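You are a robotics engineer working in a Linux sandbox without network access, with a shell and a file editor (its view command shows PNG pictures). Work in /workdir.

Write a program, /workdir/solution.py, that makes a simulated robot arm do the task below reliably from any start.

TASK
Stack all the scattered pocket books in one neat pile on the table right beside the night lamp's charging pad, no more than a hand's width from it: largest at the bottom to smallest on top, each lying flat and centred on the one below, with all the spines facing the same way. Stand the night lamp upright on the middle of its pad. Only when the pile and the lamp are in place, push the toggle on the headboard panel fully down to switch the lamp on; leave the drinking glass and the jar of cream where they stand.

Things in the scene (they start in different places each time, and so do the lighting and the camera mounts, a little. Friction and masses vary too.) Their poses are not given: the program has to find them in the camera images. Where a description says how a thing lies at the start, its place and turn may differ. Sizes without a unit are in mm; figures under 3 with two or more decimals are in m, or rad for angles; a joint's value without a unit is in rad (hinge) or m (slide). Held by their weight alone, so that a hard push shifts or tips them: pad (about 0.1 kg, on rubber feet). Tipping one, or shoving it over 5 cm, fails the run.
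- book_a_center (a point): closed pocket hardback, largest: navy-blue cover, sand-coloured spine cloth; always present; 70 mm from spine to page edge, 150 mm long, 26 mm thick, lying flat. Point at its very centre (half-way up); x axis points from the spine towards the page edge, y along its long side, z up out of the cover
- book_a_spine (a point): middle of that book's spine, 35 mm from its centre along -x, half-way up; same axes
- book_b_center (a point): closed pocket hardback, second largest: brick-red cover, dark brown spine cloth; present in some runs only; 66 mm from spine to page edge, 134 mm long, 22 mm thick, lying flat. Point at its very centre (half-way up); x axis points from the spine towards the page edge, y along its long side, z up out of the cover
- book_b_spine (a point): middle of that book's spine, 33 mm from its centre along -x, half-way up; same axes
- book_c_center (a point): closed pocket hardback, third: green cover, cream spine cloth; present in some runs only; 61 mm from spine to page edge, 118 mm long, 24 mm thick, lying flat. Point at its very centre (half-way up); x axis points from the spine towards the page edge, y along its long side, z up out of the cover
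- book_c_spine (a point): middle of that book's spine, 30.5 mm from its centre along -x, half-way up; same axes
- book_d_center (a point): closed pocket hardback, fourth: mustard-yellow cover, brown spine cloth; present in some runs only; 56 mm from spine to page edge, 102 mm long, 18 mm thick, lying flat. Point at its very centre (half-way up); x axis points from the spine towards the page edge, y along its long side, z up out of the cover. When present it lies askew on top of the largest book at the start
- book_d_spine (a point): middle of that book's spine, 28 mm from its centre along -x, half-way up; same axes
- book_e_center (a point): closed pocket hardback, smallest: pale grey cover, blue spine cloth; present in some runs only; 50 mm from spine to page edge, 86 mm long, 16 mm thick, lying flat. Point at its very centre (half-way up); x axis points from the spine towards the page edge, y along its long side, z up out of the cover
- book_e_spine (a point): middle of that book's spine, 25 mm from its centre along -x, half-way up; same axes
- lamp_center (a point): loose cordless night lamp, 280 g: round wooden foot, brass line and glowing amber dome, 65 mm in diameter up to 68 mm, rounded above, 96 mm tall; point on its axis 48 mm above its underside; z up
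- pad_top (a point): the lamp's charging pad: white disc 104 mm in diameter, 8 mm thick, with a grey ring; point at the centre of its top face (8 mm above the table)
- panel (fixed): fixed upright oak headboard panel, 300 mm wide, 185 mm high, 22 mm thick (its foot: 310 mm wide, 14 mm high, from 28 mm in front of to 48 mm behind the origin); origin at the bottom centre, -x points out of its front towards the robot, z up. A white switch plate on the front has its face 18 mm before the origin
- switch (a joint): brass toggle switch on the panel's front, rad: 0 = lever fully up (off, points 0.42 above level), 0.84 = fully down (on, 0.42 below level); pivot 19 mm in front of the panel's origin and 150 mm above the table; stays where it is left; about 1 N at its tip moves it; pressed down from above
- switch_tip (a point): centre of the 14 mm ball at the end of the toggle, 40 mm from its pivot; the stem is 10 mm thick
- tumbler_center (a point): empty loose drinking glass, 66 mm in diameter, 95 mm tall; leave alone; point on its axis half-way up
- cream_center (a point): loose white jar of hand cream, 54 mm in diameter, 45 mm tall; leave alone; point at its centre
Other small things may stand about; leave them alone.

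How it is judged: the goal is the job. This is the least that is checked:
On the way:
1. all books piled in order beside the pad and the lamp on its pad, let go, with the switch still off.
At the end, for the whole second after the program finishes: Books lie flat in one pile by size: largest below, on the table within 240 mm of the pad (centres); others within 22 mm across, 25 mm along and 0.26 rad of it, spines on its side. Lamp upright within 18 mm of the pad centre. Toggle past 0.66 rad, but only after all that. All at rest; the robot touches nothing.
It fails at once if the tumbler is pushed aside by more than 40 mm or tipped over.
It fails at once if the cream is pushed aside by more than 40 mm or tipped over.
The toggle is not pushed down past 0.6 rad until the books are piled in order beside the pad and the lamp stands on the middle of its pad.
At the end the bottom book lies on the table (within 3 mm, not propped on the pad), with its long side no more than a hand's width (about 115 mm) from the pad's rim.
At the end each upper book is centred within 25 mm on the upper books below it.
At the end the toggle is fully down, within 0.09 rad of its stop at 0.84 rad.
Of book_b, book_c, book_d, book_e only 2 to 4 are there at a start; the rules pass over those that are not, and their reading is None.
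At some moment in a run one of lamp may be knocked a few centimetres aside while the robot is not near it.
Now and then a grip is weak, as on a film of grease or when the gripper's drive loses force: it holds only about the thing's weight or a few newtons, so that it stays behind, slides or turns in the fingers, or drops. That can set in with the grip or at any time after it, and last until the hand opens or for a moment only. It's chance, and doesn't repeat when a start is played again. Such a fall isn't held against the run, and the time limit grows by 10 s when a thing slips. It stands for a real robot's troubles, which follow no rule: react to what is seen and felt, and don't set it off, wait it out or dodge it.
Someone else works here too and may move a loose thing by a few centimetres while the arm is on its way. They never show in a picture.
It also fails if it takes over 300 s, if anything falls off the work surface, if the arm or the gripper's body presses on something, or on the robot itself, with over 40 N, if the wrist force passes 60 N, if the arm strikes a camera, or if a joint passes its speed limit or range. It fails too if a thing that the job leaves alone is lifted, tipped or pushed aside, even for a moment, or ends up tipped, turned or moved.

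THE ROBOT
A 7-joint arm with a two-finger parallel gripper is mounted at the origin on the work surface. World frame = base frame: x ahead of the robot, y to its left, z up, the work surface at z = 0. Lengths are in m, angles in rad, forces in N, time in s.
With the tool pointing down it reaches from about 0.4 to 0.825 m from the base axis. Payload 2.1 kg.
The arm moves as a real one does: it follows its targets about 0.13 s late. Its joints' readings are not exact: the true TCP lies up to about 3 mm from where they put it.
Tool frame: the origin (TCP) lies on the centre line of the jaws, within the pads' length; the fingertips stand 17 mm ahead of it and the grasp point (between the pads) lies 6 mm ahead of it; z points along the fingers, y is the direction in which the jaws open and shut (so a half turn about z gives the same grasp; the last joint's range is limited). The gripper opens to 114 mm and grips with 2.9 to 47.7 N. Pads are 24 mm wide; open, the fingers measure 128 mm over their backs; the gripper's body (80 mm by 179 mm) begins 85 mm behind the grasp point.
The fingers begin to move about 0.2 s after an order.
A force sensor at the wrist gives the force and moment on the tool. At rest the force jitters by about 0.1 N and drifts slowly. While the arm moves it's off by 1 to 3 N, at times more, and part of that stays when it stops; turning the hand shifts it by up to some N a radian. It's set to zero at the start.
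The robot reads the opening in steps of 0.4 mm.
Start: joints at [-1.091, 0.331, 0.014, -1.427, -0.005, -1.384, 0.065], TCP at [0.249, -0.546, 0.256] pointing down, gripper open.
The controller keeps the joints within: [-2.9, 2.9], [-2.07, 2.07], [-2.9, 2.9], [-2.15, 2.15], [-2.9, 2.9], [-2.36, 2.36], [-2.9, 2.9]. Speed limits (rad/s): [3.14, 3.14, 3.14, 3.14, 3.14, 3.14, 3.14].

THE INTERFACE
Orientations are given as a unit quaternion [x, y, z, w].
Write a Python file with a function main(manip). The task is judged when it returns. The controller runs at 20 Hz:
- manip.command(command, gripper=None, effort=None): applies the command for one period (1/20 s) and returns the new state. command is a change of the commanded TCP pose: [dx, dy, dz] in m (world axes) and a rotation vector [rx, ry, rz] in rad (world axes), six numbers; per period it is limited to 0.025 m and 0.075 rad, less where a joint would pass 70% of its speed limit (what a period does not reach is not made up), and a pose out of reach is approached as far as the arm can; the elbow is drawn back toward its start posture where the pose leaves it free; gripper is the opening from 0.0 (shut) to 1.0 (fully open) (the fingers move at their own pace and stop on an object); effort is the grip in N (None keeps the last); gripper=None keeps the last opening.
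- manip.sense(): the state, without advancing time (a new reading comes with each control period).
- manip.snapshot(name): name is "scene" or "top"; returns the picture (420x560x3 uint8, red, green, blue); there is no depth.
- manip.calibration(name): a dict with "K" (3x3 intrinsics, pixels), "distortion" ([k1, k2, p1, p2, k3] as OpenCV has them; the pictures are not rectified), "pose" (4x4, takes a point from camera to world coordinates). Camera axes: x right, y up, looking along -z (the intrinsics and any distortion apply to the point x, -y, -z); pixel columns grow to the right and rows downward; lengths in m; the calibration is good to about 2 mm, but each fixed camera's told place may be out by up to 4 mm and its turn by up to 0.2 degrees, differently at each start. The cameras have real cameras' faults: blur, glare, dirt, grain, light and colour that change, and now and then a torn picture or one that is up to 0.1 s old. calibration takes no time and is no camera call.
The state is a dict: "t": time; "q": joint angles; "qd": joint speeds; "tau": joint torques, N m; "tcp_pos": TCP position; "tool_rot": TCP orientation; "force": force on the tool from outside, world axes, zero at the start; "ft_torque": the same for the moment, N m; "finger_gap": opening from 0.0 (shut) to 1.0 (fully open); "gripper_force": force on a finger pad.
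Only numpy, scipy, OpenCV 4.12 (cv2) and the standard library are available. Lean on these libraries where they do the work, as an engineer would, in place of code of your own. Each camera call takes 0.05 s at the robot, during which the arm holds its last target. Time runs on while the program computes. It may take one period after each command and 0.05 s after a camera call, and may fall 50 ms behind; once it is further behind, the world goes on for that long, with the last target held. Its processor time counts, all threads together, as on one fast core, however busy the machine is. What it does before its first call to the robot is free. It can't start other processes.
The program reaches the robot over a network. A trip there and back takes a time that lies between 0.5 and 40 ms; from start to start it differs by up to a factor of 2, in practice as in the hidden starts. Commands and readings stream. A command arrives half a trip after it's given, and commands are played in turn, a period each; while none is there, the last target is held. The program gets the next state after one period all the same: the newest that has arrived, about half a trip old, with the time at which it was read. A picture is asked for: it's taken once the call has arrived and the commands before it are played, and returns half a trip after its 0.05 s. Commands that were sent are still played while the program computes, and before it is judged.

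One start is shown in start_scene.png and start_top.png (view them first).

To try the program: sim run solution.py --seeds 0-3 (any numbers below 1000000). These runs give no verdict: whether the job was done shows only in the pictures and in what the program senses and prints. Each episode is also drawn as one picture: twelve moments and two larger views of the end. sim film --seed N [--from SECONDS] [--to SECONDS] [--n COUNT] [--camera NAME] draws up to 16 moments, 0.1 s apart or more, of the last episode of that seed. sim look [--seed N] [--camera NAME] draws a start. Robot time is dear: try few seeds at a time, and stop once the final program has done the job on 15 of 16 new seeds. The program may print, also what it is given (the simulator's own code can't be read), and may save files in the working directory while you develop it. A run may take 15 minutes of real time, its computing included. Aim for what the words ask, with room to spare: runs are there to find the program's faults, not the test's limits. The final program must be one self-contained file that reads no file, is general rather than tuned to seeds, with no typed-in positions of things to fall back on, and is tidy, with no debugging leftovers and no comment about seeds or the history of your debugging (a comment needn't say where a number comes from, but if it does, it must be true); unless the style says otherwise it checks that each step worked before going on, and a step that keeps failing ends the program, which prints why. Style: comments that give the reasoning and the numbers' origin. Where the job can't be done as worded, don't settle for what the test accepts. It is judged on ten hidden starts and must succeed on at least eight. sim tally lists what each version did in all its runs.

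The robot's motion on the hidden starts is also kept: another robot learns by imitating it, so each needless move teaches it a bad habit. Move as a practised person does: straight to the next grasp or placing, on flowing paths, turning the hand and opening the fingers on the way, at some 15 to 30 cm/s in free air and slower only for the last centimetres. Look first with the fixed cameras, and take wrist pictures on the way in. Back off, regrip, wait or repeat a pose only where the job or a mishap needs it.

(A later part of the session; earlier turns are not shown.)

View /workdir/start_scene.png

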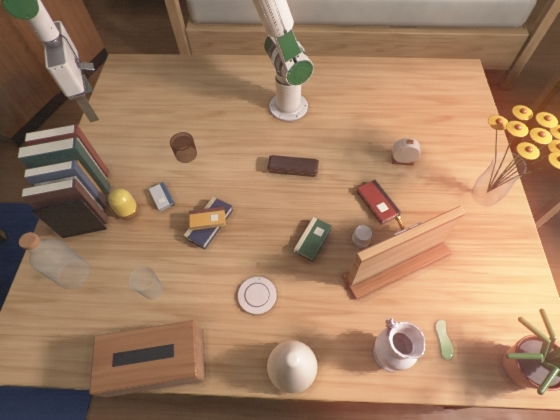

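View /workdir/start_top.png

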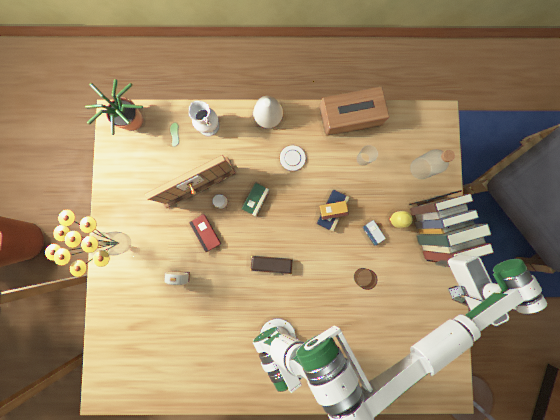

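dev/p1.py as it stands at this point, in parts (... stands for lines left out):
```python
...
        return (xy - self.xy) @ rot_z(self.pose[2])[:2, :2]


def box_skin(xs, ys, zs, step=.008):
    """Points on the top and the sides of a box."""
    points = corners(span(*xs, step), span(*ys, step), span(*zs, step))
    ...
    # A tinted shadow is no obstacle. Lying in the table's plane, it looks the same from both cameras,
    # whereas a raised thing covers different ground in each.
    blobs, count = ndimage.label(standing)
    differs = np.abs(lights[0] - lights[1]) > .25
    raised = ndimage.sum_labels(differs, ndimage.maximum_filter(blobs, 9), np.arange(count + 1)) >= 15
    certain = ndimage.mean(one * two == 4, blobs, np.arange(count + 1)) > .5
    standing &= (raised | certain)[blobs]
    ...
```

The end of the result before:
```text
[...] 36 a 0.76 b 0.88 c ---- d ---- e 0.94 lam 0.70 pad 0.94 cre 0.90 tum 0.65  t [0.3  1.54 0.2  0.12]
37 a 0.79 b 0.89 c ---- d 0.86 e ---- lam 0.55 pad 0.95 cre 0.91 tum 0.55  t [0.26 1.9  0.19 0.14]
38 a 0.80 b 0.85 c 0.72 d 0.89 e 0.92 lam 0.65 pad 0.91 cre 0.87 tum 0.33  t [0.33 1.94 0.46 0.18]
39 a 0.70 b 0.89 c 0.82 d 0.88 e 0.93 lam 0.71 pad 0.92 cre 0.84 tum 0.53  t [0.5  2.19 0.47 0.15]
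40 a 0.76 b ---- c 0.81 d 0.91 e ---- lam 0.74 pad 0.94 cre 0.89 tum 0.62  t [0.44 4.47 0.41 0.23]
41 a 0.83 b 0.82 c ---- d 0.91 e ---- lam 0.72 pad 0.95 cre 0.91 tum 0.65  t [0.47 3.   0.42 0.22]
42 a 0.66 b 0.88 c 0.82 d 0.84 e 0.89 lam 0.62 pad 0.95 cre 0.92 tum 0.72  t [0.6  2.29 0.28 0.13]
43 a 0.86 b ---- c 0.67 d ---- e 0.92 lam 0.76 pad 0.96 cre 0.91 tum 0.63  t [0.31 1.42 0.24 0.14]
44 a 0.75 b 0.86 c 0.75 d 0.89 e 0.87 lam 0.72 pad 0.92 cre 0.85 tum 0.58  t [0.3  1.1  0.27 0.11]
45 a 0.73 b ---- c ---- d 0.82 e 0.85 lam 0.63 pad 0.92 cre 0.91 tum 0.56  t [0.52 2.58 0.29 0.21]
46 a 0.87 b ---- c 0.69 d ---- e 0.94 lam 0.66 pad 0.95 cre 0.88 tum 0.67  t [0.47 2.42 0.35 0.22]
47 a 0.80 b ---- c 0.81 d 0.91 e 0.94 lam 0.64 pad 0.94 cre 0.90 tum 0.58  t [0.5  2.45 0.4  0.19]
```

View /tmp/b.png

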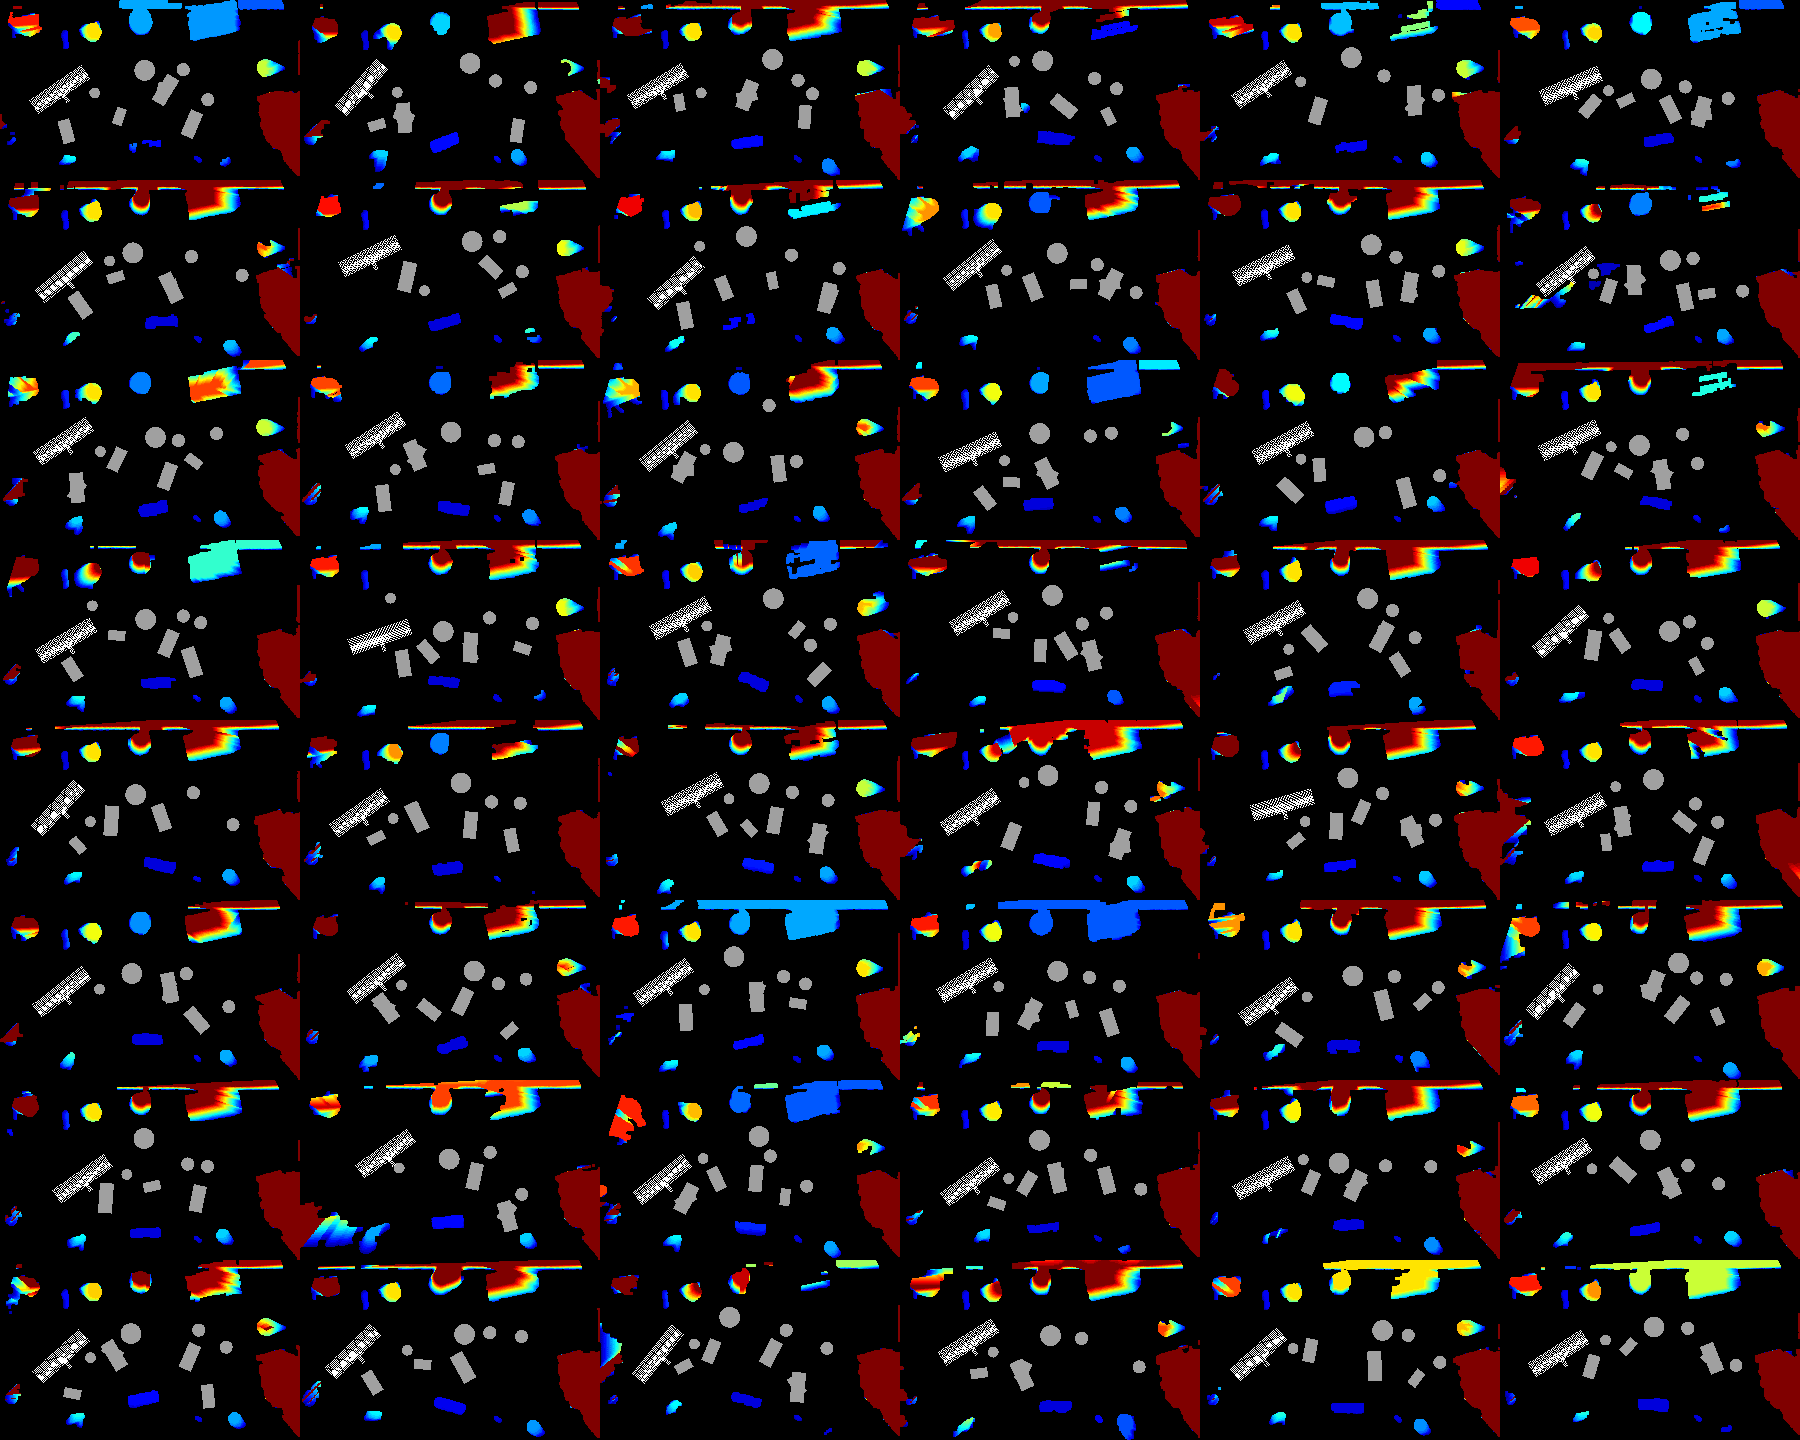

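```bash
cd /workdir; python3 - <<'E'
s=open('dev/p1.py').read()
s=s.replace("    differs = np.abs(lights[0] - lights[1]) > .25\n","    differs = (np.abs(lights[0] - lights[1]) > .25) | (np.abs(one.astype(int) - two) == 2)\n")
s=s.replace("step=.008):","step=.01):")
open('dev/p1.py','w').write(s)
E
cat > dev/p2.py <<'E'


def clutter_points(heights):
    """Points on the tops and the outer walls of the height map."""
    heights = ndimage.maximum_filter(heights, 2)[::2, ::2]
    cells, floor = GRID[::2, ::2] - CELL / 2, ndimage.minimum_filter(heights, 3)
    points = [np.c_[cells[heights > 0], heights[heights > 0]]]
    for z in np.arange(.005, heights.max(), .015):
        wall = cells[(floor < z) & (z < heights)]
        points.append(np.c_[wall, np.full(len(wall), z)])
    return np.vstack(points)


class World:
    """What is believed to be where, kept up to date from the cameras."""

    def __init__(self, manip):
        self.manip = manip
        pictures = {name: [manip.snapshot(name) for _ in range(3)] for name in ("scene", "top")}
        self.cameras = [Camera(name, manip.calibration(name), shots) for name, shots in pictures.items()]
        self.panel = find_panel(self.cameras)
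        if self.panel is None or self.panel.quality < .43:  # in practice pictures: true 0.49 or more, false up to 0.45
            raise GiveUp("cannot find the headboard panel")
        self.hide(manip.sense())
        self.things = find_things(self.cameras, self.panel)
        missing = [name for name in ("book_a", "lamp", "pad") if name not in self.things]
        if missing:
            raise GiveUp("cannot find " + ", ".join(missing))
        align(self.cameras, list(self.things.values()))
        for name, thing in self.things.items():
            self.things[name] = fit(self.cameras, thing, self.others(name), (1., .8))
        self.clutter = clutter_points(clutter_heights(self.cameras, list(self.things.values())))
        self.books = sorted(name for name in self.things if name.startswith("book"))  # largest first
        self.fresh, self.held = self.cameras, None
        self.unchecked = set()  # things put down and not seen since

    def others(self, *names):
        return [thing for name, thing in self.things.items() if name not in names and name != getattr(self, "held", None)]

    def on_top_of(self, name):
        """Whatever lies on that thing, the highest first."""
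        low = self.things[name]
        above = [thing for thing in self.others(name) if thing.base > low.top - .004
                 and low.outside(thing.to_world(thing.skin)[:, :2]).min() < -.004]
        return sorted(above, key=lambda thing: -thing.base)

    def obstacles(self, *without):
        """Surface points of everything on the table, by name."""
        clouds = {thing.name: thing.to_world(thing.skin) for thing in self.others(*without)}
        return {**clouds, "panel": self.panel.to_world(Panel.skin), "clutter": self.clutter}

    def hide(self, *states, load=()):
        pieces = self.panel.outline() + [piece for state in states for piece in robot_outline(state)] + list(load)
        for camera in self.cameras:
            camera.hide(pieces)

    def look(self, earlier, load=(), best_for=None):
        """New pictures from both cameras, or only from the one that sees that thing better.

        A picture may be 0.1 s old, so the arm is masked both where it was earlier and where it is.
        """
        self.fresh = self.cameras
        if best_for:
            self.hide(self.manip.sense(), load=load)
            thing = self.things[best_for]
            self.fresh = [max(self.cameras, key=lambda c: Patch(c, thing, [], 2).region(thing, 0)[1])]
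        pictures = [self.manip.snapshot(camera.name) for camera in self.fresh]
        self.hide(earlier, self.manip.sense(), load=load)
        for camera, picture in zip(self.fresh, pictures):
            camera.update(picture)

    def in_doubt(self, name):
        """Quick test of the latest pictures: is the thing no longer where it is believed to be?"""
        old = self.things[name]
        new = fit(self.fresh, old, self.others(name), (1.3, .8))
        TRACE("doubt", name, len(self.fresh), old, new)
        if new.share < .3:
            return False
        if new.quality < (.1 if name == "tumbler" else .25) or differ(old, new):
            return True
        self.unchecked.discard(name)
        if len(self.fresh) == 2 and new.share > .7 and new.quality > .5:
            self.things[name] = new
        return False

    def relocate(self, name, reach=.12):
        """Search for a thing around where it was. Returns the best fit, or None if nothing fits."""
        old, others = self.things[name], self.others(name)
        supports = [thing for thing in others if thing not in self.on_top_of(name)] if name != "pad" else []
        near = np.linalg.norm(GRID - old.xy, axis=-1) < reach
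        stay = fit(self.fresh, rested(old, supports), others)
        found = search(self.fresh, old, others, near, 4 if reach < .2 else 12, supports)
        # Where little is seen a fit means little, so a new place has to be clearly better.
        if not (found and found.share > .25 and found.quality > stay.quality + .1):
            found = stay
        if abs(rested(found, supports).base - found.base) > .002:
            found = fit(self.fresh, rested(found, supports), others)
        TRACE("relocate", name, len(self.fresh), old, found)
        return found if found.quality > PRESENT and found.share > .25 else None


def differ(one, two):
    """Whether two poses of a thing differ by more than the cameras and the arm are out."""
    return (np.linalg.norm(one.xy - two.xy) > .007 or abs(one.base - two.base) > .004
            or one.freedoms == 3 and abs(wrap(one.pose[2] - two.pose[2])) > .12)


# ---------------------------------------------------------------------------- planning
# A hand pose is (x, y, z, yaw, pitch): the point between the fingertips, the heading of the tool's
# x axis (not wrapped, so that it stands for the last joint's angle) and the lean about the jaws' axis.
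# Costs are roughly in seconds.

SPEED, TURN_RADIUS = .28, .2  # m/s; a turn counts as an arc of this radius, which keeps it under 1.5 rad/s


def tool_frame(pose):
    return rot_z(pose[3]) @ np.diag([1., -1, -1]) @ rot_y(pose[4])


def wrist_reach(poses):
    """Distance from the shoulder to the wrist. The elbow's range allows 0.441 to 0.926 m."""
    x, y, z, yaw, pitch = np.transpose(poses)
    length = WRIST_LENGTH + FINGERTIP
    back = length * np.sin(pitch)
    return np.sqrt((x - back * np.cos(yaw)) ** 2 + (y - back * np.sin(yaw)) ** 2
                   + (z + length * np.cos(pitch) - SHOULDER_HEIGHT) ** 2)


def yaw_choices(pose):
    """The pose with each whole-turn equivalent of its yaw that the arm can take.

    In logged moves the last joint stood at bearing - yaw + 0.1, give or take 0.15 and more when leaning.
    """
    middle = np.arctan2(pose[1], pose[0]) + .1
    yaw = middle + wrap(pose[3] - middle)
    if abs(yaw - middle) > 2.65 - .5 * abs(pose[4]) or not .45 < wrist_reach(pose) < .88:
        return None
    return np.array([*pose[:3], yaw, pose[4]])


def travel_cost(a, b):
    return np.linalg.norm([*(a[:3] - b[:3]), *(TURN_RADIUS * (a[3:] - b[3:]))]) / SPEED


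def box_distance(x, y, z, box):
    """Signed distance of points from a box."""
    dx, dy, dz = (np.maximum(low - v, v - high) for v, (low, high) in zip((x, y, z), box))
    return (np.sqrt(np.maximum(dx, 0) ** 2 + np.maximum(dy, 0) ** 2 + np.maximum(dz, 0) ** 2)
            + np.minimum(np.maximum(np.maximum(dx, dy), dz), 0))


def clearances(poses, gaps, obstacles, load=None, sweep=0.):
    """Distance of the fingers, the body and the load from each obstacle: an array (3, poses, obstacles).

    load is a box in the level frame of the hand; sweep lengthens the hand backwards by its way in.
    """
    poses = np.asarray(poses, np.float32)
    margin = .13 + .3 * np.abs(poses[:, 4]).max()
    low, high = poses[:, :3].min(axis=0) - (margin, margin, .06), poses[:, :3].max(axis=0) + (margin, margin, 1)
    clouds = [np.vstack([cloud[((cloud > low) & (cloud < high)).all(axis=1)], (9, 9, 9)]) for cloud in obstacles.values()]
    starts = np.cumsum([0] + [len(cloud) for cloud in clouds[:-1]])
    points = np.vstack(clouds).astype(np.float32).T.copy()
    finger, _, *body = (hand_boxes(0) - [[0], [0], [FINGERTIP]] - [[0, 0], [0, 0], [sweep, 0]]).tolist()
    result = np.ones((3, len(poses), len(clouds)))
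    for i, (pose, gap) in enumerate(zip(poses, np.broadcast_to(gaps, len(poses)).tolist())):
        offsets = points - pose[:3, None]
        x, y, z = tool_frame(pose).T.astype(np.float32) @ offsets
        result[0, i] = np.minimum.reduceat(box_distance(x, np.abs(y) - gap / 2, z, finger), starts)
        result[1, i] = np.minimum.reduceat(np.min([box_distance(x, y, z, box) for box in body], axis=0), starts)
        if load is not None:
            result[2, i] = np.minimum.reduceat(box_distance(*(rot_z(pose[3]).T.astype(np.float32) @ offsets), load), starts)
    return result


def crowding(distance, wanted):
    """Cost of passing this close: none at the wanted distance, as much as an extra move at touching."""
    return 8 * np.maximum(1 - np.asarray(distance) / wanted, 0) ** 3


def hand_cost(pose, gap, thing, obstacles):
    """Cost of having the hand round the thing at this pose, and the obstacle that adds most to it."""
    clouds = {name: cloud[cloud[:, 2] > thing.base + .003] for name, cloud in obstacles.items()}
    clouds[thing.name] = thing.to_world(thing.skin)
    fingers, body, _ = clearances([pose], gap, clouds, sweep=.06)[:, 0]
    costs = {}
    for name, to_fingers, to_body in zip(clouds, fingers, body):
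        if name == thing.name:
            costs[name] = crowding(to_body, .012)
        elif name == "clutter":  # its outline is generous, so it never quite rules a grip out
            costs[name] = min(crowding(to_fingers, .02) + crowding(to_body, .025), 9 - 100 * min(to_fingers, to_body))
        else:  # brushing a book does no harm; brushing the glass or the jar does
            wanted = .015 if name.startswith("book") else .028
            costs[name] = crowding(to_fingers, wanted) + crowding(to_body, .03)
    return sum(costs.values()), max(costs, key=costs.get)


class Grip:
    """A way to hold a thing: the hand's turn relative to it, lean, offset along the pads, and opening."""

    def __init__(self, thing, turn, pitch, shift, margin, width):
        self.turn, self.pitch, self.shift, self.width, self.gap = turn, pitch, shift, width, width + 2 * margin
        # The fingers' lowest corner stays 4 mm over what a book lies on, as the arm may be 3 mm out.
        # The lamp is held on its straight part, deep enough that it can slide a little.
        self.tip_height = (.004 if thing.height < .03 else .025) + .012 * abs(np.sin(pitch))
        self.hold_height = (self.tip_height + min(thing.height, .068)) / 2
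        self.cost = 1.5 * abs(pitch) + 40 * abs(shift) + 150 * (.013 - margin) + (width != thing.width)

    def pose(self, thing, turn=None):
        """The hand's pose on the thing, or None if the arm cannot take it."""
        yaw = thing.pose[2] + (self.turn if turn is None else turn)
        ahead = self.shift + (self.hold_height - self.tip_height) * np.tan(self.pitch)
        return yaw_choices([*(thing.xy + ahead * rot_z(yaw)[:2, 0]), thing.base + self.tip_height, yaw, self.pitch])


def grips(thing):
    pitches, margins = (0, .15, -.15, .3, -.3, .45, -.45, .6, -.6), (.013, .008)
    if thing.freedoms == 2:
        options = itertools.product(np.arange(16) * np.pi / 8, pitches, [0], margins[:1], [thing.width])
    else:
        shifts = [s for s in (0, .015, -.015, .03, -.03) if abs(s) < thing.length / 4]
        options = list(itertools.product((np.pi / 2, -np.pi / 2), pitches, shifts, margins, [thing.width]))
        if thing.length + .026 < OPENING:
            options += itertools.product((0, np.pi), pitches, [0], margins, [thing.length])
    return sorted((Grip(thing, *option) for option in options), key=lambda grip: grip.cost)


class Pick:
    """The ways to take one thing from where it lies; each is costed only when it might be the best."""

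    def __init__(self, thing, obstacles):
        self.thing, self.costs = thing, {}
        self.obstacles = {name: cloud for name, cloud in obstacles.items() if name != thing.name}
        self.grips = [(grip, pose) for grip in grips(thing) if (pose := grip.pose(thing)) is not None]

    def best(self, hand, goal, at_goal=None):
        """(cost, grip, pose, the worst obstacle at the grip) to bring the thing to goal; grip may be None."""
        best = (np.inf, None, None, None)
        for grip, pose in self.grips:
            if grip.cost > best[0]:
                break
            places = placings(grip, pose, goal)
            cost = grip.cost + (0 if hand is None else .5 * travel_cost(hand, pose))
            if not places or cost + travel_cost(pose, places[0]) > best[0]:
                continue
            if grip not in self.costs:
                self.costs[grip] = hand_cost(pose, grip.gap, self.thing, self.obstacles)
            cost += self.costs[grip][0]
            if cost + travel_cost(pose, places[0]) < best[0]:
                cost += best_placing(grip, pose, goal, at_goal or self.obstacles)[0]
                best = min(best, (cost, grip, pose, self.costs[grip]), key=lambda option: option[0])
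        return best


def placings(grip, pose, goal):
    """Hand poses that put the held thing at goal, the nearest first. A round thing may be turned at will."""
    turns = [None] if goal.freedoms == 3 else pose[3] - goal.pose[2] + np.arange(-4, 5) * np.pi / 8
    poses = [grip.pose(goal, turn) for turn in turns]
    return sorted((p for p in poses if p is not None), key=lambda p: travel_cost(pose, p))


def best_placing(grip, pose, goal, obstacles):
    best = (np.inf, None)
    for place in placings(grip, pose, goal):
        if travel_cost(pose, place) < best[0]:
            cost = travel_cost(pose, place) + hand_cost(place, grip.width + RELEASE, goal, obstacles)[0]
            best = min(best, (cost, place), key=lambda option: option[0])
    return best


RELEASE = .018  # how much the jaws open to let go


def pad_gap(book, pad):
    """Distance from the book's long side to the pad's rim, or infinity if the pad is not beside that side."""
    across, along = np.abs(book.to_local(pad.xy))
    return across - (book.width + pad.width) / 2 if along < .06 else np.inf


def room_around(thing, obstacles):
    """Distance from the thing's footprint to each obstacle's."""
    return {name: thing.outside(cloud[:, :2]).min(initial=1) for name, cloud in obstacles.items()}


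def footprints(obstacles):
    """The obstacles thinned to one point for each 5 mm of table."""
    return {name: cloud[np.unique(np.round(cloud[:, :2] / CELL) @ (1000, 1), return_index=True)[1]]
            for name, cloud in obstacles.items()}


def choose_site(world):
    """Where the largest book should lie: beside the pad, clear of things, and quick to bring every book to."""
    book, pad = world.things["book_a"], world.things["pad"]
    leaving = ["book_a"] + [thing.name for thing in world.on_top_of("book_a")]
    obstacles = world.obstacles(*leaving)
    ground = footprints({name: cloud[np.linalg.norm(cloud[:, :2] - pad.xy, axis=1) < .3]
                         for name, cloud in obstacles.items() if name != "pad"})
    sites = []
    # A gap of about 45 mm is close, yet leaves room for a finger and for the pad to be nudged either way.
    for bearing, gap, slide in itertools.product(np.arange(24) * np.pi / 12, (.045, .03, .07), (0, .025, -.025)):
        xy = pad.xy + rot_z(bearing)[:2, :2] @ ((book.width + pad.width) / 2 + gap, slide)
        if .46 < np.linalg.norm(xy) < .79:
            site = book.at((*xy, bearing), 0.)
            room = room_around(site, ground)
            cost = sum(min(crowding(d, .045), 7) if name.startswith(("book", "lamp")) else crowding(d, .05)
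                       for name, d in room.items())  # books and the lamp could be moved away first
            sites.append((cost + 30 * abs(gap - .045) + 30 * abs(slide), site))
    sites.sort(key=lambda option: option[0])
    options = [(cost, site.at(site.pose + (0, 0, flip))) for cost, site in sites[:8] for flip in (0, np.pi)]
    if .015 < pad_gap(book, pad) < .09 and book.base == 0:
        options.insert(0, (0, book))  # it may as well stay
    picks = {name: Pick(world.things[name], world.obstacles(*(leaving if name == "book_a" else
                                                              [n for n in world.books if n < name])))
             for name in world.books}
    best = (np.inf, None)
    for cost, site in options:
        base = 0.
        for name, pick in picks.items():
            goal = pick.thing.at(site.pose, base)
            if not (site is book and name == "book_a") and cost < best[0]:
                cost += 2 + min(pick.best(None, goal, obstacles)[0], 20)  # 2 s to grip and to let go
            base = goal.top
        best = min(best, (cost, site), key=lambda option: option[0])
    if best[1] is None:
        raise GiveUp("there is no place within reach beside the pad")
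    return best[1]


def choose_parking(world, name, hand, site):
    """A free spot for a book that is in the way, between where it is and the pile, half turned to suit."""
    book = world.things[name]
    obstacles = {**world.obstacles(name), "site": site.to_world(site.skin)}
    free = np.ones(GRID.shape[:2], np.uint8)
    for cloud in obstacles.values():
        cells = np.round((cloud[:, :2] - GRID[0, 0]) / CELL).astype(int)
        free[tuple(cells[((cells >= 0) & (cells < free.shape)).all(axis=1)].T)] = 0
    room = cv2.distanceTransform(free, cv2.DIST_L2, 5) * CELL
    spots = GRID[::3, ::3][(GRID_RADIUS[::3, ::3] > .45) & (GRID_RADIUS[::3, ::3] < .76)]
    options = []
    for yaw in book.pose[2] + np.arange(-5, 7) * np.pi / 6:
        spine = spots[:, None] + np.outer((-.5, 0, .5), rot_z(yaw)[:2, 1]) * (book.length - book.width)
        clear = sample(room, ((spine - GRID[0, 0]) / CELL)[..., ::-1]).min(axis=1) - book.width / 2
        away = np.hypot(np.linalg.norm(spots - book.xy, axis=1), TURN_RADIUS * wrap(yaw - book.pose[2]))
        back = np.hypot(np.linalg.norm(spots - site.xy, axis=1), TURN_RADIUS * wrap(yaw - site.pose[2]))
        cost = 2 * (away + back) / SPEED + crowding(clear, .06)  # room for the fingers round its neighbours too
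        options += [(cost[i], book.at((*spots[i], yaw), 0.)) for i in np.argsort(cost)[:3]]
    options.sort(key=lambda option: option[0])
    pick, best = Pick(book, obstacles), (np.inf, None)
    for cost, spot in options[:12]:
        onward = any(placings(grip, pose, book.at(site.pose, 0.)) for grip in grips(book)[:2]
                     if (pose := grip.pose(spot)) is not None)
        best = min(best, (cost + pick.best(hand, spot)[0] + 10 * (not onward), spot), key=lambda option: option[0])
    if best[1] is None:
        raise GiveUp(f"there is no free place to put {name} aside")
    return best[1]


def arch(start, end, rise, fall, bow):
    """A path that leaves and arrives along the fingers and sweeps over in between, bowed away from the base."""
    out, back = (pose - np.r_[height * tool_frame(pose)[:, 2], 0, 0] for pose, height in ((start, rise), (end, fall)))
    leave, middle, arrive = start + .4 * (out - start), (out + back) / 2, end + .4 * (back - end)
    t = np.linspace(0, 1, 40, endpoint=False)[:, None]
    sweep = np.vstack([(1 - t) ** 2 * leave + 2 * t * (1 - t) * out + t ** 2 * middle,
                       (1 - t) ** 2 * middle + 2 * t * (1 - t) * back + t ** 2 * arrive])
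    progress = np.vstack([t ** 2 / 2, 1 - (1 - t) ** 2 / 2])
    sweep[:, :2] += bow * np.sin(np.pi * progress) * middle[:2] / np.linalg.norm(middle[:2])
    return resample(np.vstack([start, sweep, arrive, end]))


def path_lengths(path):
    steps = np.diff(path, axis=0) * (1, 1, 1, TURN_RADIUS, TURN_RADIUS)
    return np.r_[0, np.cumsum(np.linalg.norm(steps, axis=1))]


def resample(path, step=.004):
    lengths = path_lengths(path)
    return np.array([np.interp(span(0, lengths[-1] + 1e-6, step), lengths, column) for column in path.T]).T


def shortfall(path, gaps, obstacles, load):
    """For every fifth pose of a path, by how much it comes too close to something.

    25 mm are asked for, or near either end what the end itself has.
    """
    index = np.unique(np.r_[0:len(path):5, len(path) - 1])
    poses = path[index]
    clear = clearances(poses, np.where(index < len(path) / 3, *gaps), obstacles, load)
    wanted = np.full_like(clear, .025)
    for end in (0, -1):
        axis = tool_frame(poses[end])[:, 2]
        aside = np.linalg.norm(np.cross(poses[:, :3] - poses[end, :3], axis), axis=1)
        wanted = np.minimum(wanted, np.minimum(clear[:, [end]] - .002, .6 * clear[:, [end]]) + .15 * aside[:, None])
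    return index / (len(path) - 1), (wanted - clear).max(axis=(0, 2))


def plan_path(start, end, gaps, obstacles, load=None, airborne=False):
    """The lowest arch that clears everything; gaps are the openings on leaving and on arriving."""
    distance = np.linalg.norm(end[:2] - start[:2])
    fall = .05 + .08 * distance
    rise, bow, best = 0. if airborne else fall, 0., (np.inf, None)
    if airborne and distance < .08:
        fall = np.clip(start[2] - end[2], .035, fall)  # a small correction need not climb
    for _ in range(12):
        path = arch(start, end, rise, fall, bow)
        while wrist_reach(path[len(path) // 5:-len(path) // 5]).min() < .45 and bow < .25:
            bow += .02
            path = arch(start, end, rise, fall, bow)
        where, short = shortfall(path, gaps, obstacles, load)
        best = min(best, (short.max(), path), key=lambda option: option[0])
        if short.max() <= 0:
            break
        step = np.clip(short.max() + .01, .02, .04)
        rise += step * (where[short > 0].min() < .6)
        fall += step * (where[short > 0].max() > .4)
    TRACE("path", best[0], rise, fall, bow)
    return best[1]


# ---------------------------------------------------------------------------- moving

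PERIOD = .05
GRIP_FORCE = 22  # N: some ten times the weight of the heaviest thing


class Arm:
    """Keeps count of the commanded pose and plays paths at a smooth speed."""

    def __init__(self, manip):
        self.manip, self.gap = manip, OPENING
        self.history = deque([manip.sense()], maxlen=8)
        self.point, self.frame, self.pose = np.zeros(3), np.eye(3), np.zeros(5)
        self.wait(4)
        self.resync()

    @property
    def state(self):
        return self.history[-1]

    @property
    def opening(self):
        return self.state["finger_gap"] * OPENING

    def force(self, count=3):
        return np.mean([state["force"] for state in list(self.history)[-count:]], axis=0)

    def measured(self, count=1):
        """The fingertips' point and the tool's frame, averaged over the last readings."""
        states = list(self.history)[-count:]
        frame = Rotation.from_quat([state["tool_rot"] for state in states]).mean().as_matrix()
        return np.mean([state["tcp_pos"] for state in states], axis=0) + FINGERTIP * frame[:, 2], frame

    def resync(self):
        """At rest the readings show the commanded pose; adopt them if a limit has swallowed part of a move."""
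        point, frame = self.measured(3)
        if np.linalg.norm(point - self.point) > .003 or Rotation.from_matrix(frame.T @ self.frame).magnitude() > .02:
            TRACE("resync", point - self.point)
            middle = np.arctan2(point[1], point[0]) - self.state["q"][6]
            yaw = middle + wrap(np.arctan2(frame[0, 1], -frame[1, 1]) - middle)
            self.point, self.frame = point, frame
            self.pose = np.array([*point, yaw, np.arctan2(frame[2, 0], -frame[2, 2])])

    def step(self, pose=None):
        """One control period, towards the pose if one is given."""
        change = np.zeros(6)
        if pose is not None:
            frame = tool_frame(pose)
            change = np.r_[pose[:3] - self.point - FINGERTIP * (frame - self.frame)[:, 2],
                           Rotation.from_matrix(frame @ self.frame.T).as_rotvec()]
            self.point, self.frame, self.pose = pose[:3].copy(), frame, pose.copy()
        self.history.append(self.manip.command(change, gripper=self.gap / OPENING, effort=GRIP_FORCE))
        TRACE("step", self.pose, self.gap, self.state)

    def wait(self, periods):
        for _ in range(periods):
            self.step()

    def follow(self, path, watch=lambda done, left: None, arrive=.03):
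        """Play a path. Returns None at its end, else "contact" or what watch returned to stop it.

        watch is called every period with the distances done and left. arrive is the final speed.
        """
        lengths = path_lengths(path)
        heading = np.gradient(path[:, :3], lengths, axis=0)
        bend = ndimage.uniform_filter1d(np.linalg.norm(np.gradient(heading, lengths, axis=0), axis=1), 5)
        # At most 1 m/s^2 round bends and 0.7 m/s^2 along the path; slow over the last centimetres.
        limit = np.minimum(np.minimum(SPEED, (bend + 1e-6) ** -.5), arrive + 3 * (lengths[-1] - lengths))
        limit = np.sqrt(np.minimum.accumulate((limit ** 2 + 1.4 * lengths)[::-1])[::-1] - 1.4 * lengths)
        done, speed, reason, forces = 0., 0., None, deque([self.force()] * 12, maxlen=12)
        first = forces[0]
        while done < lengths[-1]:
            speed = speed - 1.5 * PERIOD if reason else min(speed + .7 * PERIOD, np.interp(done, lengths, limit))
            if speed <= 0:
                break
            done = min(done + speed * PERIOD, lengths[-1])
            self.step(np.array([np.interp(done, lengths, column) for column in path.T]))
            # The sensor is out by some N in motion, so contact is a quick rise on the way down, or a large one.
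            rise = self.state["force"][2] - np.median([force[2] for force in forces])
            forces.append(self.state["force"])
            if lengths[-1] - done < .04 and rise > 6 or np.linalg.norm(self.state["force"] - first) > 16 and done > .02:
                self.yield_to_contact()
                return "contact"
            reason = reason or watch(done, lengths[-1] - done)
        return reason

    def yield_to_contact(self):
        """The command runs ahead of the arm; take it back to where the arm is, so that it stops pushing."""
        point = self.measured()[0]
        self.step(np.r_[self.point + np.clip(point - self.point, -.014, .014), self.pose[3:]])

    def retreat(self, distance, arrive=.08):
        """Draw back along the fingers."""
        end = self.pose - np.r_[distance * self.frame[:, 2], 0, 0]
        self.follow(resample(np.array([self.pose, end])), arrive=arrive)

    def settle_fingers(self):
        """Wait until the fingers have reached their opening or stopped on something."""
        for _ in range(30):
            self.step()
            steady = abs(self.state["finger_gap"] - self.history[-3]["finger_gap"]) * OPENING < .0009
            if abs(self.opening - self.gap) < .004 or steady and self.state["gripper_force"] > .2:
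                break


# ---------------------------------------------------------------------------- the job

class Job:
    """Decides each move afresh from what is believed, so a mishap only changes what is left to do."""
    TRIES = 7

    def __init__(self, manip):
        self.world = World(manip)
        self.arm = Arm(manip)
        self.site, self.switched = None, False
        self.airborne, self.tries = True, {}
        self.load = None  # the held thing's box in the level frame of the hand

    def run(self):
        while True:
            move = self.next_move()
            if move is None and self.switched:
                return
            name = move[0] if move else "toggle"
            self.tries[name] = self.tries.get(name, 0) + 1
            if self.tries[name] > self.TRIES or self.arm.state["t"] > 270:
                raise GiveUp(f"{name} is still not in place after {self.tries[name] - 1} tries")
            if move:
                self.transfer(*move)
            else:
                self.press_toggle()

    # ---- what to do next

    def piled(self):
        """The books that lie as they should, from the bottom up. The limits are some 60% of the task's."""
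        things, pile = self.world.things, []
        for book in (things[name] for name in self.world.books if name != self.world.held):
            if not pile:
                good = (book.name == "book_a" and book.base == 0 and .004 < pad_gap(book, things["pad"]) < .1
                        and np.linalg.norm(book.xy - self.site.xy) < .06
                        and abs(wrap(book.pose[2] - self.site.pose[2])) < .5)
            else:
                good = (book.name == self.world.books[len(pile)] and abs(book.base - pile[-1].top) < .004
                        and all(np.linalg.norm(book.xy - low.xy) < .014 for low in pile)
                        and abs(wrap(book.pose[2] - pile[0].pose[2])) < .16)
            if not good:
                break
            pile.append(book)
        return pile

    def goal(self, name):
        """Where that thing belongs, given the pile and the pad as they are now."""
        thing, pad = self.world.things[name], self.world.things["pad"]
        if name == "lamp":
            return thing.at((*pad.xy, 0), pad.top)
        pile = [book for book in self.piled() if book.name < name]
        return thing.at(pile[0].pose, pile[-1].top) if pile else thing.at(self.site.pose, 0.)

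    def next_move(self):
        """The next (name, parking spot or None for its own place), or None if all is in place."""
        world, things = self.world, self.world.things
        if self.site is None or not self.piled() and not .015 < pad_gap(self.site, things["pad"]) < .09:
            self.site = choose_site(world)
        pile = self.piled()
        if pile:
            self.site = pile[0]
        if len(pile) < len(world.books):
            name = world.books[len(pile)]
        elif np.linalg.norm(things["lamp"].xy - things["pad"].xy) > .01 or things["lamp"].freedoms == 3:
            name = "lamp"
        else:
            return None
        return self.clear_the_way(name, [book.name for book in pile])

    def clear_the_way(self, name, keep, spot=None):
        """The move of that thing, or first of one that lies on it, on its place or in the hand's way."""
        world = self.world
        goal = spot or self.goal(name)
        loose = [thing for thing in world.others(name, "pad", "cream", "tumbler", *keep)]
        blockers = [thing for thing in world.on_top_of(name) if thing in loose]
        blockers += [thing for thing in sorted(loose, key=lambda thing: -thing.base) if thing.top > goal.base
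                     and goal.outside(thing.to_world(thing.skin)[:, :2]).min() < .012]
        if not blockers:
            cost, grip, pose, worst = Pick(world.things[name], world.obstacles()).best(self.arm.pose, goal)
            TRACE("plan", name, cost, grip and vars(grip), worst)
            if grip is None and spot is None and name != "lamp":  # too far a turn for the last joint: do it in two
                return self.clear_the_way(name, keep, choose_parking(world, name, self.arm.pose, self.site))
            if grip is None:
                raise GiveUp(f"{name} is out of reach")
            blockers = [thing for thing in loose if thing.name == worst[1] and worst[0] > 5]
            if not blockers:
                return name, spot, grip, pose
        other = blockers[0].name
        spot = None if other == "lamp" else choose_parking(world, other, self.arm.pose, self.site)
        return self.clear_the_way(other, [*keep, name], spot)

    # ---- looking

    def look(self, best_for=None):
        load = []
        if self.load is not None:
            load = [self.arm.measured()[0] + corners(*self.load) @ rot_z(self.arm.pose[3]).T]
        self.world.look(self.arm.history[-3], load, best_for)

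    def watched(self, first=()):
        """The things worth checking, those named first. A book under another shows too little of itself."""
        world = self.world
        names = [name for name in world.things if name != world.held
                 and not (name.startswith("book") and world.on_top_of(name))]
        return sorted(names, key=lambda name: name not in first)

    def review(self, doubted):
        """Look again, standing still, and find the doubted things. Returns those that have moved."""
        world, moved = self.world, []
        self.look()
        for name in doubted:
            old = world.things[name]
            under = [low.name for low in world.others(name) if old in world.on_top_of(low.name)]
            new = world.relocate(name) or self.hunt(name)
            if new is None:
                continue
            world.things[name] = new
            world.unchecked.discard(name)
            if differ(old, new):
                moved.append(name)
                print(f"{self.arm.state['t']:.1f} s: {name} is {1000 * np.linalg.norm(new.xy - old.xy):.0f} mm from where it was expected")
                for low in sorted(under, key=lambda low: -world.things[low].base):  # they may have gone with it
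                    world.things[low] = world.relocate(low) or world.things[low]
                world.things[name] = rested(new, [world.things[low] for low in under]) if under and not new.base else new
        return moved

    def hunt(self, name):
        """Search the whole table for a thing, moving the arm out of the view if need be."""
        world = self.world
        if name in ("cream", "tumbler") or world.held:
            return None  # nothing moves these far, so they are taken to be where they were
        for side in (None, -1, 1):
            if side:
                x, y = world.things[name].xy
                bearing = np.arctan2(y, x) + .6 * side * np.sign(y)
                aside = np.array([.5 * np.cos(bearing), .5 * np.sin(bearing), .25, bearing, 0])
                self.arm.follow(plan_path(self.arm.pose, aside, (self.arm.gap,) * 2, world.obstacles(), None, self.airborne), arrive=.1)
                self.airborne = True
                self.arm.wait(4)
                self.look()
            if found := world.relocate(name, reach=1.):
                return found
        raise GiveUp(f"cannot find {name} any more")

    def fly(self, end, gap, concerns, grip=None):
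        """Go to a pose, looking once on the way in. Returns None on arrival, else why it stopped short."""
        arm, world = self.arm, self.world
        gaps = (arm.opening, grip.width if grip else gap)
        path = plan_path(arm.pose, end, gaps, world.obstacles(), self.load, self.airborne)
        TRACE("fly", path)
        change_at = 0 if self.airborne else .04  # the fingers must first be clear of what they let go
        queue, doubted = None, []

        def watch(done, left):
            nonlocal queue
            if done > change_at:
                arm.gap = gap
            if grip and arm.opening < grip.width - .008:
                return "dropped"
            # As late as still leaves room to stop above the thing. One check fits into a period.
            if queue is None and left < .085:
                self.look(best_for=concerns[0] if concerns else "pad")
                queue = self.watched(concerns)
            while queue:
                name = queue.pop(0)
                near = name in concerns or np.linalg.norm(world.things[name].xy - end[:2]) < .16
                if near and left > .04 and world.in_doubt(name):
                    doubted.append(name)
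                    return "doubt"
                if near:
                    break
            return None

        reason = arm.follow(path, watch)
        self.airborne = reason is not None and arm.pose[2] > min(path[0, 2], end[2]) + .03
        if reason == "doubt":
            self.review(doubted)
        TRACE("flown", reason)
        return reason

    # ---- acting

    def let_go(self, width):
        self.arm.gap = min(width + RELEASE, OPENING)
        self.arm.step()
        self.world.held = self.load = None

    def transfer(self, name, spot, grip, pose):
        """Take a thing to its place or to a parking spot. Any mishap just ends the attempt."""
        arm, world = self.arm, self.world
        self.fingers_ready()
        reason = self.fly(pose, grip.gap, [name, *world.unchecked])
        if reason == "contact":
            print(f"{arm.state['t']:.1f} s: touched something on the way to {name}")
            arm.retreat(.06)
            self.airborne = True
            self.review(self.watched([name]))
        if reason:
            return

        # The pictures are taken and checked while the fingers close.
        arm.gap = 0.
        arm.step()
        self.look()
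        doubted = [other for other in self.watched() if world.in_doubt(other)]
        arm.settle_fingers()
        arm.resync()
        if abs(arm.opening - grip.width) > .005:
            print(f"{arm.state['t']:.1f} s: no proper hold on {name}")
            self.let_go(grip.gap - RELEASE)
            arm.settle_fingers()
            arm.retreat(.08)
            self.airborne = True
            self.review([name] + [other for other in doubted if other != name])
            return
        pile = [book.name for book in self.piled()]
        if doubted and self.review(doubted) and any(book not in [b.name for b in self.piled()] for book in pile):
            self.let_go(grip.gap - RELEASE)  # the pile has to be put right first
            return
        self.carry(name, spot, self.as_held(name, grip))

    def as_held(self, name, grip):
        """The grip as it turned out: the jaws centre and square the thing, but not along their pads."""
        thing, pose = self.world.things[name], self.arm.pose
        grip = copy.copy(grip)
        along = (pose[:2] - thing.xy) @ rot_z(pose[3])[:2, 0]
        grip.shift = along - (grip.hold_height - grip.tip_height) * np.tan(grip.pitch)
        half = (thing.width + thing.length - grip.width) / 2
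        self.load = ((-along - half, -along + half), (-grip.width / 2, grip.width / 2),
                     (-grip.tip_height, thing.height - grip.tip_height))
        self.world.held = name
        return grip

    def carry(self, name, spot, grip):
        arm, world = self.arm, self.world
        for _ in range(self.TRIES):
            goal = spot or self.goal(name)
            place = best_placing(grip, arm.pose, goal, world.obstacles())[1]
            if place is None:  # its place has turned out of the last joint's range
                spot = choose_parking(world, name, arm.pose, self.site)
                continue
            pile = self.piled()
            concerns = [] if spot else ["pad"] if name == "lamp" or not pile else [pile[-1].name]
            reason = self.fly(place, 0., concerns, grip)
            if reason == "dropped":
                print(f"{arm.state['t']:.1f} s: {name} slipped out of the fingers")
                self.let_go(grip.gap - RELEASE)
                if arm.pose[2] < world.things[name].top + .05:
                    arm.retreat(.05)
                self.airborne = True
                arm.wait(6)  # it has to come to rest before it is looked for
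                self.review([name])
                self.review([other for other in self.watched() if world.in_doubt(other)])
                return
            if reason == "contact" and np.linalg.norm(arm.pose[:3] - place[:3]) > .04:
                print(f"{arm.state['t']:.1f} s: touched something while carrying {name}")
                arm.retreat(.04)
                self.airborne = True
                self.review(self.watched())
            elif reason != "doubt":
                self.airborne = False
                self.let_go(grip.width)
                world.things[name] = goal
                world.unchecked.add(name)
                return
        raise GiveUp(f"cannot get {name} to its place")

    def fingers_ready(self):
        """The next move is planned while the fingers open; it must not start before they have."""
        if not self.airborne:
            self.arm.settle_fingers()

    def toggle_is_down(self):
        """Whether the pictures show more brass where the lowered lever would be than where the raised one would."""
        panel, amounts = self.world.panel, []
        for angle in (0., .84):
            stem = panel.to_world(np.array([Panel.lever(angle, along) for along in (.032, .036, .04, .044)]))[None]
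            amounts.append(sum(sample(brass(camera), camera.project(stem)).mean() for camera in self.world.cameras))
        TRACE("brass", amounts)
        return amounts[1] > amounts[0]

    def press_toggle(self):
        """Push the toggle down with the shut fingers, until its stop is felt."""
        arm, world = self.arm, self.world
        self.fingers_ready()
        # The fingertips are 24 mm wide across the lever; they come down 3 mm short of the ball's centre,
        # which swings 3.5 mm outwards on its way.
        up, down = (world.panel.to_world(Panel.lever(angle) + (.002, 0, .007)) for angle in (0., .84))
        poses = [yaw_choices([*up[:2], up[2] + .025, world.panel.pose[2] + side * np.pi / 2 + turn, 0])
                 for side in (-1, 1) for turn in (0, -.4, .4)]
        above = min((pose for pose in poses if pose is not None), key=lambda pose: travel_cost(arm.pose, pose), default=None)
        if above is None:
            raise GiveUp("the toggle is out of reach")
        path = plan_path(arm.pose, above, (arm.opening, 0), world.obstacles(), None, self.airborne)
        change_at = 0 if self.airborne else .08

        def shut(done, left):
            arm.gap = 0. if done > change_at or left < .01 else arm.gap

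        reason = arm.follow(path, shut, arrive=.06)
        self.airborne = True
        # The last look before switching on: everything has to be in place now.
        self.look()
        doubted = [name for name in self.watched() if world.in_doubt(name) or name in world.unchecked]
        if doubted:
            self.review(doubted)
        if reason or self.next_move():
            return
        arm.settle_fingers()
        rest = arm.force()[2]
        bottom = np.r_[above[:2], down[2] - .008, above[3:]]  # 8 mm past the stop, more than the arm is out
        stopped = arm.follow(resample(np.array([arm.pose, bottom])),
                             lambda done, left: "stop" if left < .02 and arm.state["force"][2] > rest + 4 else None, arrive=.01)
        for _ in range(4):  # the arm is still on its way when the last command has gone
            if not stopped:
                arm.step()
                stopped = arm.state["force"][2] > rest + 4
        height = arm.measured()[0][2]
        TRACE("toggle", stopped, height - down[2])
        arm.retreat(.06)
        self.look()
        self.toggle_is_down()
        self.switched = bool(stopped) and abs(height - down[2]) < .007
        if not self.switched:
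            print(f"{arm.state['t']:.1f} s: did not feel the toggle's stop")
        if doubted := [name for name in self.watched() if world.in_doubt(name)]:
            self.review(doubted)


def main(manip):
    try:
        Job(manip).run()
        print("done: books piled, lamp on its pad, switch on")
    except GiveUp as reason:
        print("gave up:", reason)
E
cat > dev/build.py <<'E'
s=open('dev/p1.py').read()+open('dev/p2.py').read()
open('dev/core.py','w').write(s+"\ndef TRACE(*a): pass\n")
open('dev/dbg.py','w').write(s+open('dev/trace.py').read())
E
cat > dev/trace.py <<'E'

import pickle, time, traceback
LOG=[];_M=[None]
def TRACE(*a):
    a=[(x.pose.copy(),x.base,x.quality,getattr(x,'share',0)) if isinstance(x,Thing) else x for x in a]
    LOG.append((_M[0].sense()['t'],time.process_time(),*a))
_main=main
class Wrap:
    def __init__(s,m): s.m=m; s.pics=[]
    def __getattr__(s,k): return getattr(s.m,k)
    def snapshot(s,n):
        p=s.m.snapshot(n); s.pics.append((n,s.m.sense(),p)); return p
def main(manip):
    w=Wrap(manip);_M[0]=manip
    try: _main(w)
    except Exception: traceback.print_exc()
    for n in('scene','top'): w.snapshot(n)
    cal={n:manip.calibration(n) for n in('scene','top')}
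    k='%08x'%(int(cal['top']['pose'][0,3]*1e9)%2**32); print('KEY',k)
    pickle.dump((LOG,w.pics,cal),open('runs/%s.pkl'%k,'wb'))
E
mkdir -p runs; mv dev/trace.py dev/trace_tail.py; sed -i 's/trace.py/trace_tail.py/' dev/build.py; python3 dev/build.py
cat > dev/dry.py <<'E'
"""Offline dry run of the planner on saved start pictures: no simulator."""
import sys,pickle,time;sys.path.insert(0,'dev')
import core;from core import *
class M:
    def __init__(s,d): s.d=d;s.i=0
    def snapshot(s,n): s.i+=1;return s.d[n][s.i%3]
    def calibration(s,n): return s.d[n+'_cal']
    def sense(s): return s.d['s']
    def command(s,*a,**k): return s.d['s']
L=[];core.TRACE=lambda *a:L.append(a)
def dry(seed):
    j=Job(M(pickle.load(open(f'data/s{seed}.pkl','rb'))));w=j.world;out=[];T=[];tot=0
    while len(out)<12:
        t=time.process_time();m=j.next_move()
        if not m:break
        name,spot,grip,pose=m;L.clear()
        p=plan_path(j.arm.pose,pose,(grip.gap,grip.gap),w.obstacles(),None,not out);T.append(time.process_time()-t);a=L[-1]
        cf=clearances([pose],grip.gap,{k:c[c[:,2]>w.things[name].base+.003] for k,c in w.obstacles(name).items()},sweep=.06)[:2,0];names=list(w.obstacles(name))
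        j.arm.pose=pose;g=j.as_held(name,grip);goal=spot or j.goal(name);t=time.process_time()
        c,place=best_placing(g,pose,goal,w.obstacles())
        q=plan_path(pose,place,(g.width,)*2,w.obstacles(),j.load);b=L[-1];T.append(time.process_time()-t)
        cp=clearances([place],g.width+RELEASE,{k:c[c[:,2]>goal.base+.003] for k,c in w.obstacles(name).items()},sweep=.06)[:2,0]
        tot+=path_lengths(p)[-1]+path_lengths(q)[-1]
        s=name[-1]+('P' if spot else '')
        if grip.cost: s+='(p%.2f s%d m%d)'%(grip.pitch,grip.shift*1e3,(grip.gap-grip.width)*500)
        for tag,x in(('',cf),('@',cp)):
            if x.min()<.013: s+='[%s%s %s %d]'%(tag,'FB'[x.min(1).argmin()],names[x.min(0).argmin()],x.min()*1e3)
        for x in(a,b):
            if x[1]>0 or max(x[2:4])>.19: s+='{%.0f %.2f %.2f}'%(x[1]*1e3,x[2],x[3])
        out.append(s);w.held=j.load=None;w.things[name]=goal;j.arm.pose=place
    print(seed,' '.join(out),'gap %.0f L %.1f t %.2f %.2f'%(pad_gap(j.site,w.things['pad'])*1e3,tot,T[0],max(T[1:])),flush=True)
for s in range(int(sys.argv[1]),int(sys.argv[2])):
    try: dry(s)
    except GiveUp as e: print(s,'GIVEUP',e)
E
export OMP_NUM_THREADS=1; (python3 dev/dry.py 0 16 >/tmp/o1 & python3 dev/dry.py 16 32 >/tmp/o2 & python3 dev/dry.py 32 48 > /tmp/o3; wait); cat /tmp/o[123]
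```

```text
0 dP[@F book_b 12] b c d e p gap 53 L 5.6 t 0.17 0.04
1 dP a c d e p gap 45 L 6.6 t 0.16 0.08
2 dP a c d e[B panel 8] p gap 45 L 5.9 t 0.15 0.06
3 dP(p0.00 s15 m13) aP(p-0.15 s30 m12) a[B clutter -2] b d e p gap 45 L 7.1 t 0.36 0.59
4 dP a[B lamp 4] b d p gap 45 L 5.3 t 0.12 0.11
5 dP a[@B clutter 5] b(p0.00 s-15 m12)[B tumbler 8] c[B panel -12]{2 0.08 0.32} d e p gap 45 L 8.4 t 0.21 0.22
6 dP a b d e p[B clutter -18] gap 45 L 6.8 t 0.16 0.05
7 dP a c d e p gap 45 L 7.0 t 0.15 0.03
8 dP a b{-4 0.13 0.23}{-1 0.26 0.11} c d e p gap 45 L 7.7 t 0.17 0.27
9 dP a[B tumbler 5] b c d e p gap 45 L 7.8 t 0.18 0.05
10 dP[@B tumbler 5] a bP b c d[B tumbler 5] e p gap 45 L 8.1 t 0.20 0.09
11 dP a b[F book_e 12] c(p0.00 s15 m12)[F clutter 12] d e p[B clutter -7] gap 45 L 7.7 t 0.26 0.08
12 dP a b(p-0.15 s0 m12) c d e p gap 45 L 9.0 t 0.24 0.06
13 dP a b c d e p gap 45 L 8.8 t 0.27 0.10
14 dP[B panel 5] a[B panel 2]{11 0.06 0.35}{8 0.32 0.10} b[B lamp 4] d p gap 45 L 5.6 t 0.16 0.16
15 dP a(p-0.15 s0 m12) c(p-0.15 s0 m12){-3 0.22 0.22}{-2 0.22 0.22} d e(p-0.15 s0 m12) p gap 45 L 7.8 t 0.18 0.11
16 a b c p[B clutter 1] gap 45 L 5.1 t 0.26 0.08
17 dP[@B tumbler 5] a(p-0.15 s0 m12) b[B panel 10] d[B tumbler 5] e p gap 45 L 7.0 t 0.16 0.15
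18 dP a(p-0.30 s0 m12) b c{11 0.43 0.23} d e p[F tumbler 6] gap 45 L 9.4 t 0.20 0.29
19 dP a b{-4 0.22 0.22}{-2 0.21 0.21} c d e[B lamp 11] p gap 45 L 7.9 t 0.15 0.08
20 dP a bP b c d e(p0.00 s0 m12) p gap 45 L 9.2 t 0.17 0.07
21 dP a[F book_b 12] b cP c d e p gap 45 L 8.5 t 0.15 0.06
22 dP a bP b c d e[B clutter -19] p gap 45 L 7.2 t 0.16 0.07
23 a c e p gap 45 L 5.5 t 0.11 0.06
24 a b e p gap 45 L 5.6 t 0.12 0.06
25 dP aP a bP b c d e[B panel -8] p gap 45 L 8.6 t 0.16 0.07
26 dP a[@B clutter -10] b[@B clutter -10] c[@B clutter -10] d[@B clutter -8] e[@B clutter -8] p gap 45 L 7.7 t 0.17 0.07
27 dP a b c d p gap 45 L 6.2 t 0.26 0.14
28 dP a[B lamp 9][@B clutter 0]{-2 0.15 0.21} b[@B clutter 2] c[@B clutter 2] d[@B clutter 3] e[@B clutter 3] p gap 45 L 8.0 t 0.17 0.12
29 dP a b c[B tumbler 5] d e p gap 45 L 8.0 t 0.35 0.08
30 dP a[B tumbler 5][@B clutter 9] b[@B clutter 9] d[@B clutter 9] p gap 45 L 5.6 t 0.16 0.06
31 dP[B panel 9] a{4 0.42 0.09} b c d e(p-0.15 s0 m12) p gap 45 L 8.7 t 0.30 0.25
32 dP a b d e[B lamp 4] p gap 45 L 6.0 t 0.24 0.07
33 dP a b c d e(p0.00 s15 m12) p gap 45 L 7.5 t 0.31 0.09
34 a b[B clutter -19] e p gap 45 L 6.1 t 0.19 0.07
35 dP a[@B clutter 10] b c[B panel -2] d e p gap 45 L 7.8 t 0.19 0.05
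36 a[B panel 8][@B tumbler 5] b e p[F tumbler 12] gap 45 L 5.2 t 0.20 0.12
37 dP a(p-0.15 s0 m12) b d p gap 45 L 5.3 t 0.17 0.06
38 dP[B panel 8]{-2 0.21 0.21} a[B panel -5]{-0 0.22 0.24} bP b c d e(p0.00 s0 m12) p gap 45 L 8.5 t 0.24 0.15
39 dP a b c d e p[B clutter -4] gap 45 L 7.4 t 0.16 0.05
40 dP[@B tumbler 5] a c d[B tumbler 5] p gap 45 L 5.7 t 0.16 0.05
41 dP[@B tumbler 11] a[B tumbler 5][@B clutter -3] b[@B clutter -3] d[B tumbler 11][@B clutter -3] p gap 45 L 5.2 t 0.19 0.08
42 dP bP b c d e[B clutter 9] p gap 40 L 7.2 t 0.18 0.07
43 a[@B clutter 8] c e p gap 45 L 5.6 t 0.12 0.04
44 dP a b c d e p gap 45 L 8.3 t 0.15 0.04
45 dP a d e[B panel 5] p[B clutter -4] gap 45 L 6.7 t 0.28 0.14
46 a c[F cream 8] e p[B clutter -18] gap 45 L 5.4 t 0.21 0.10
47 dP a c d e p[B clutter 10] gap 45 L 5.9 t 0.20 0.04
```

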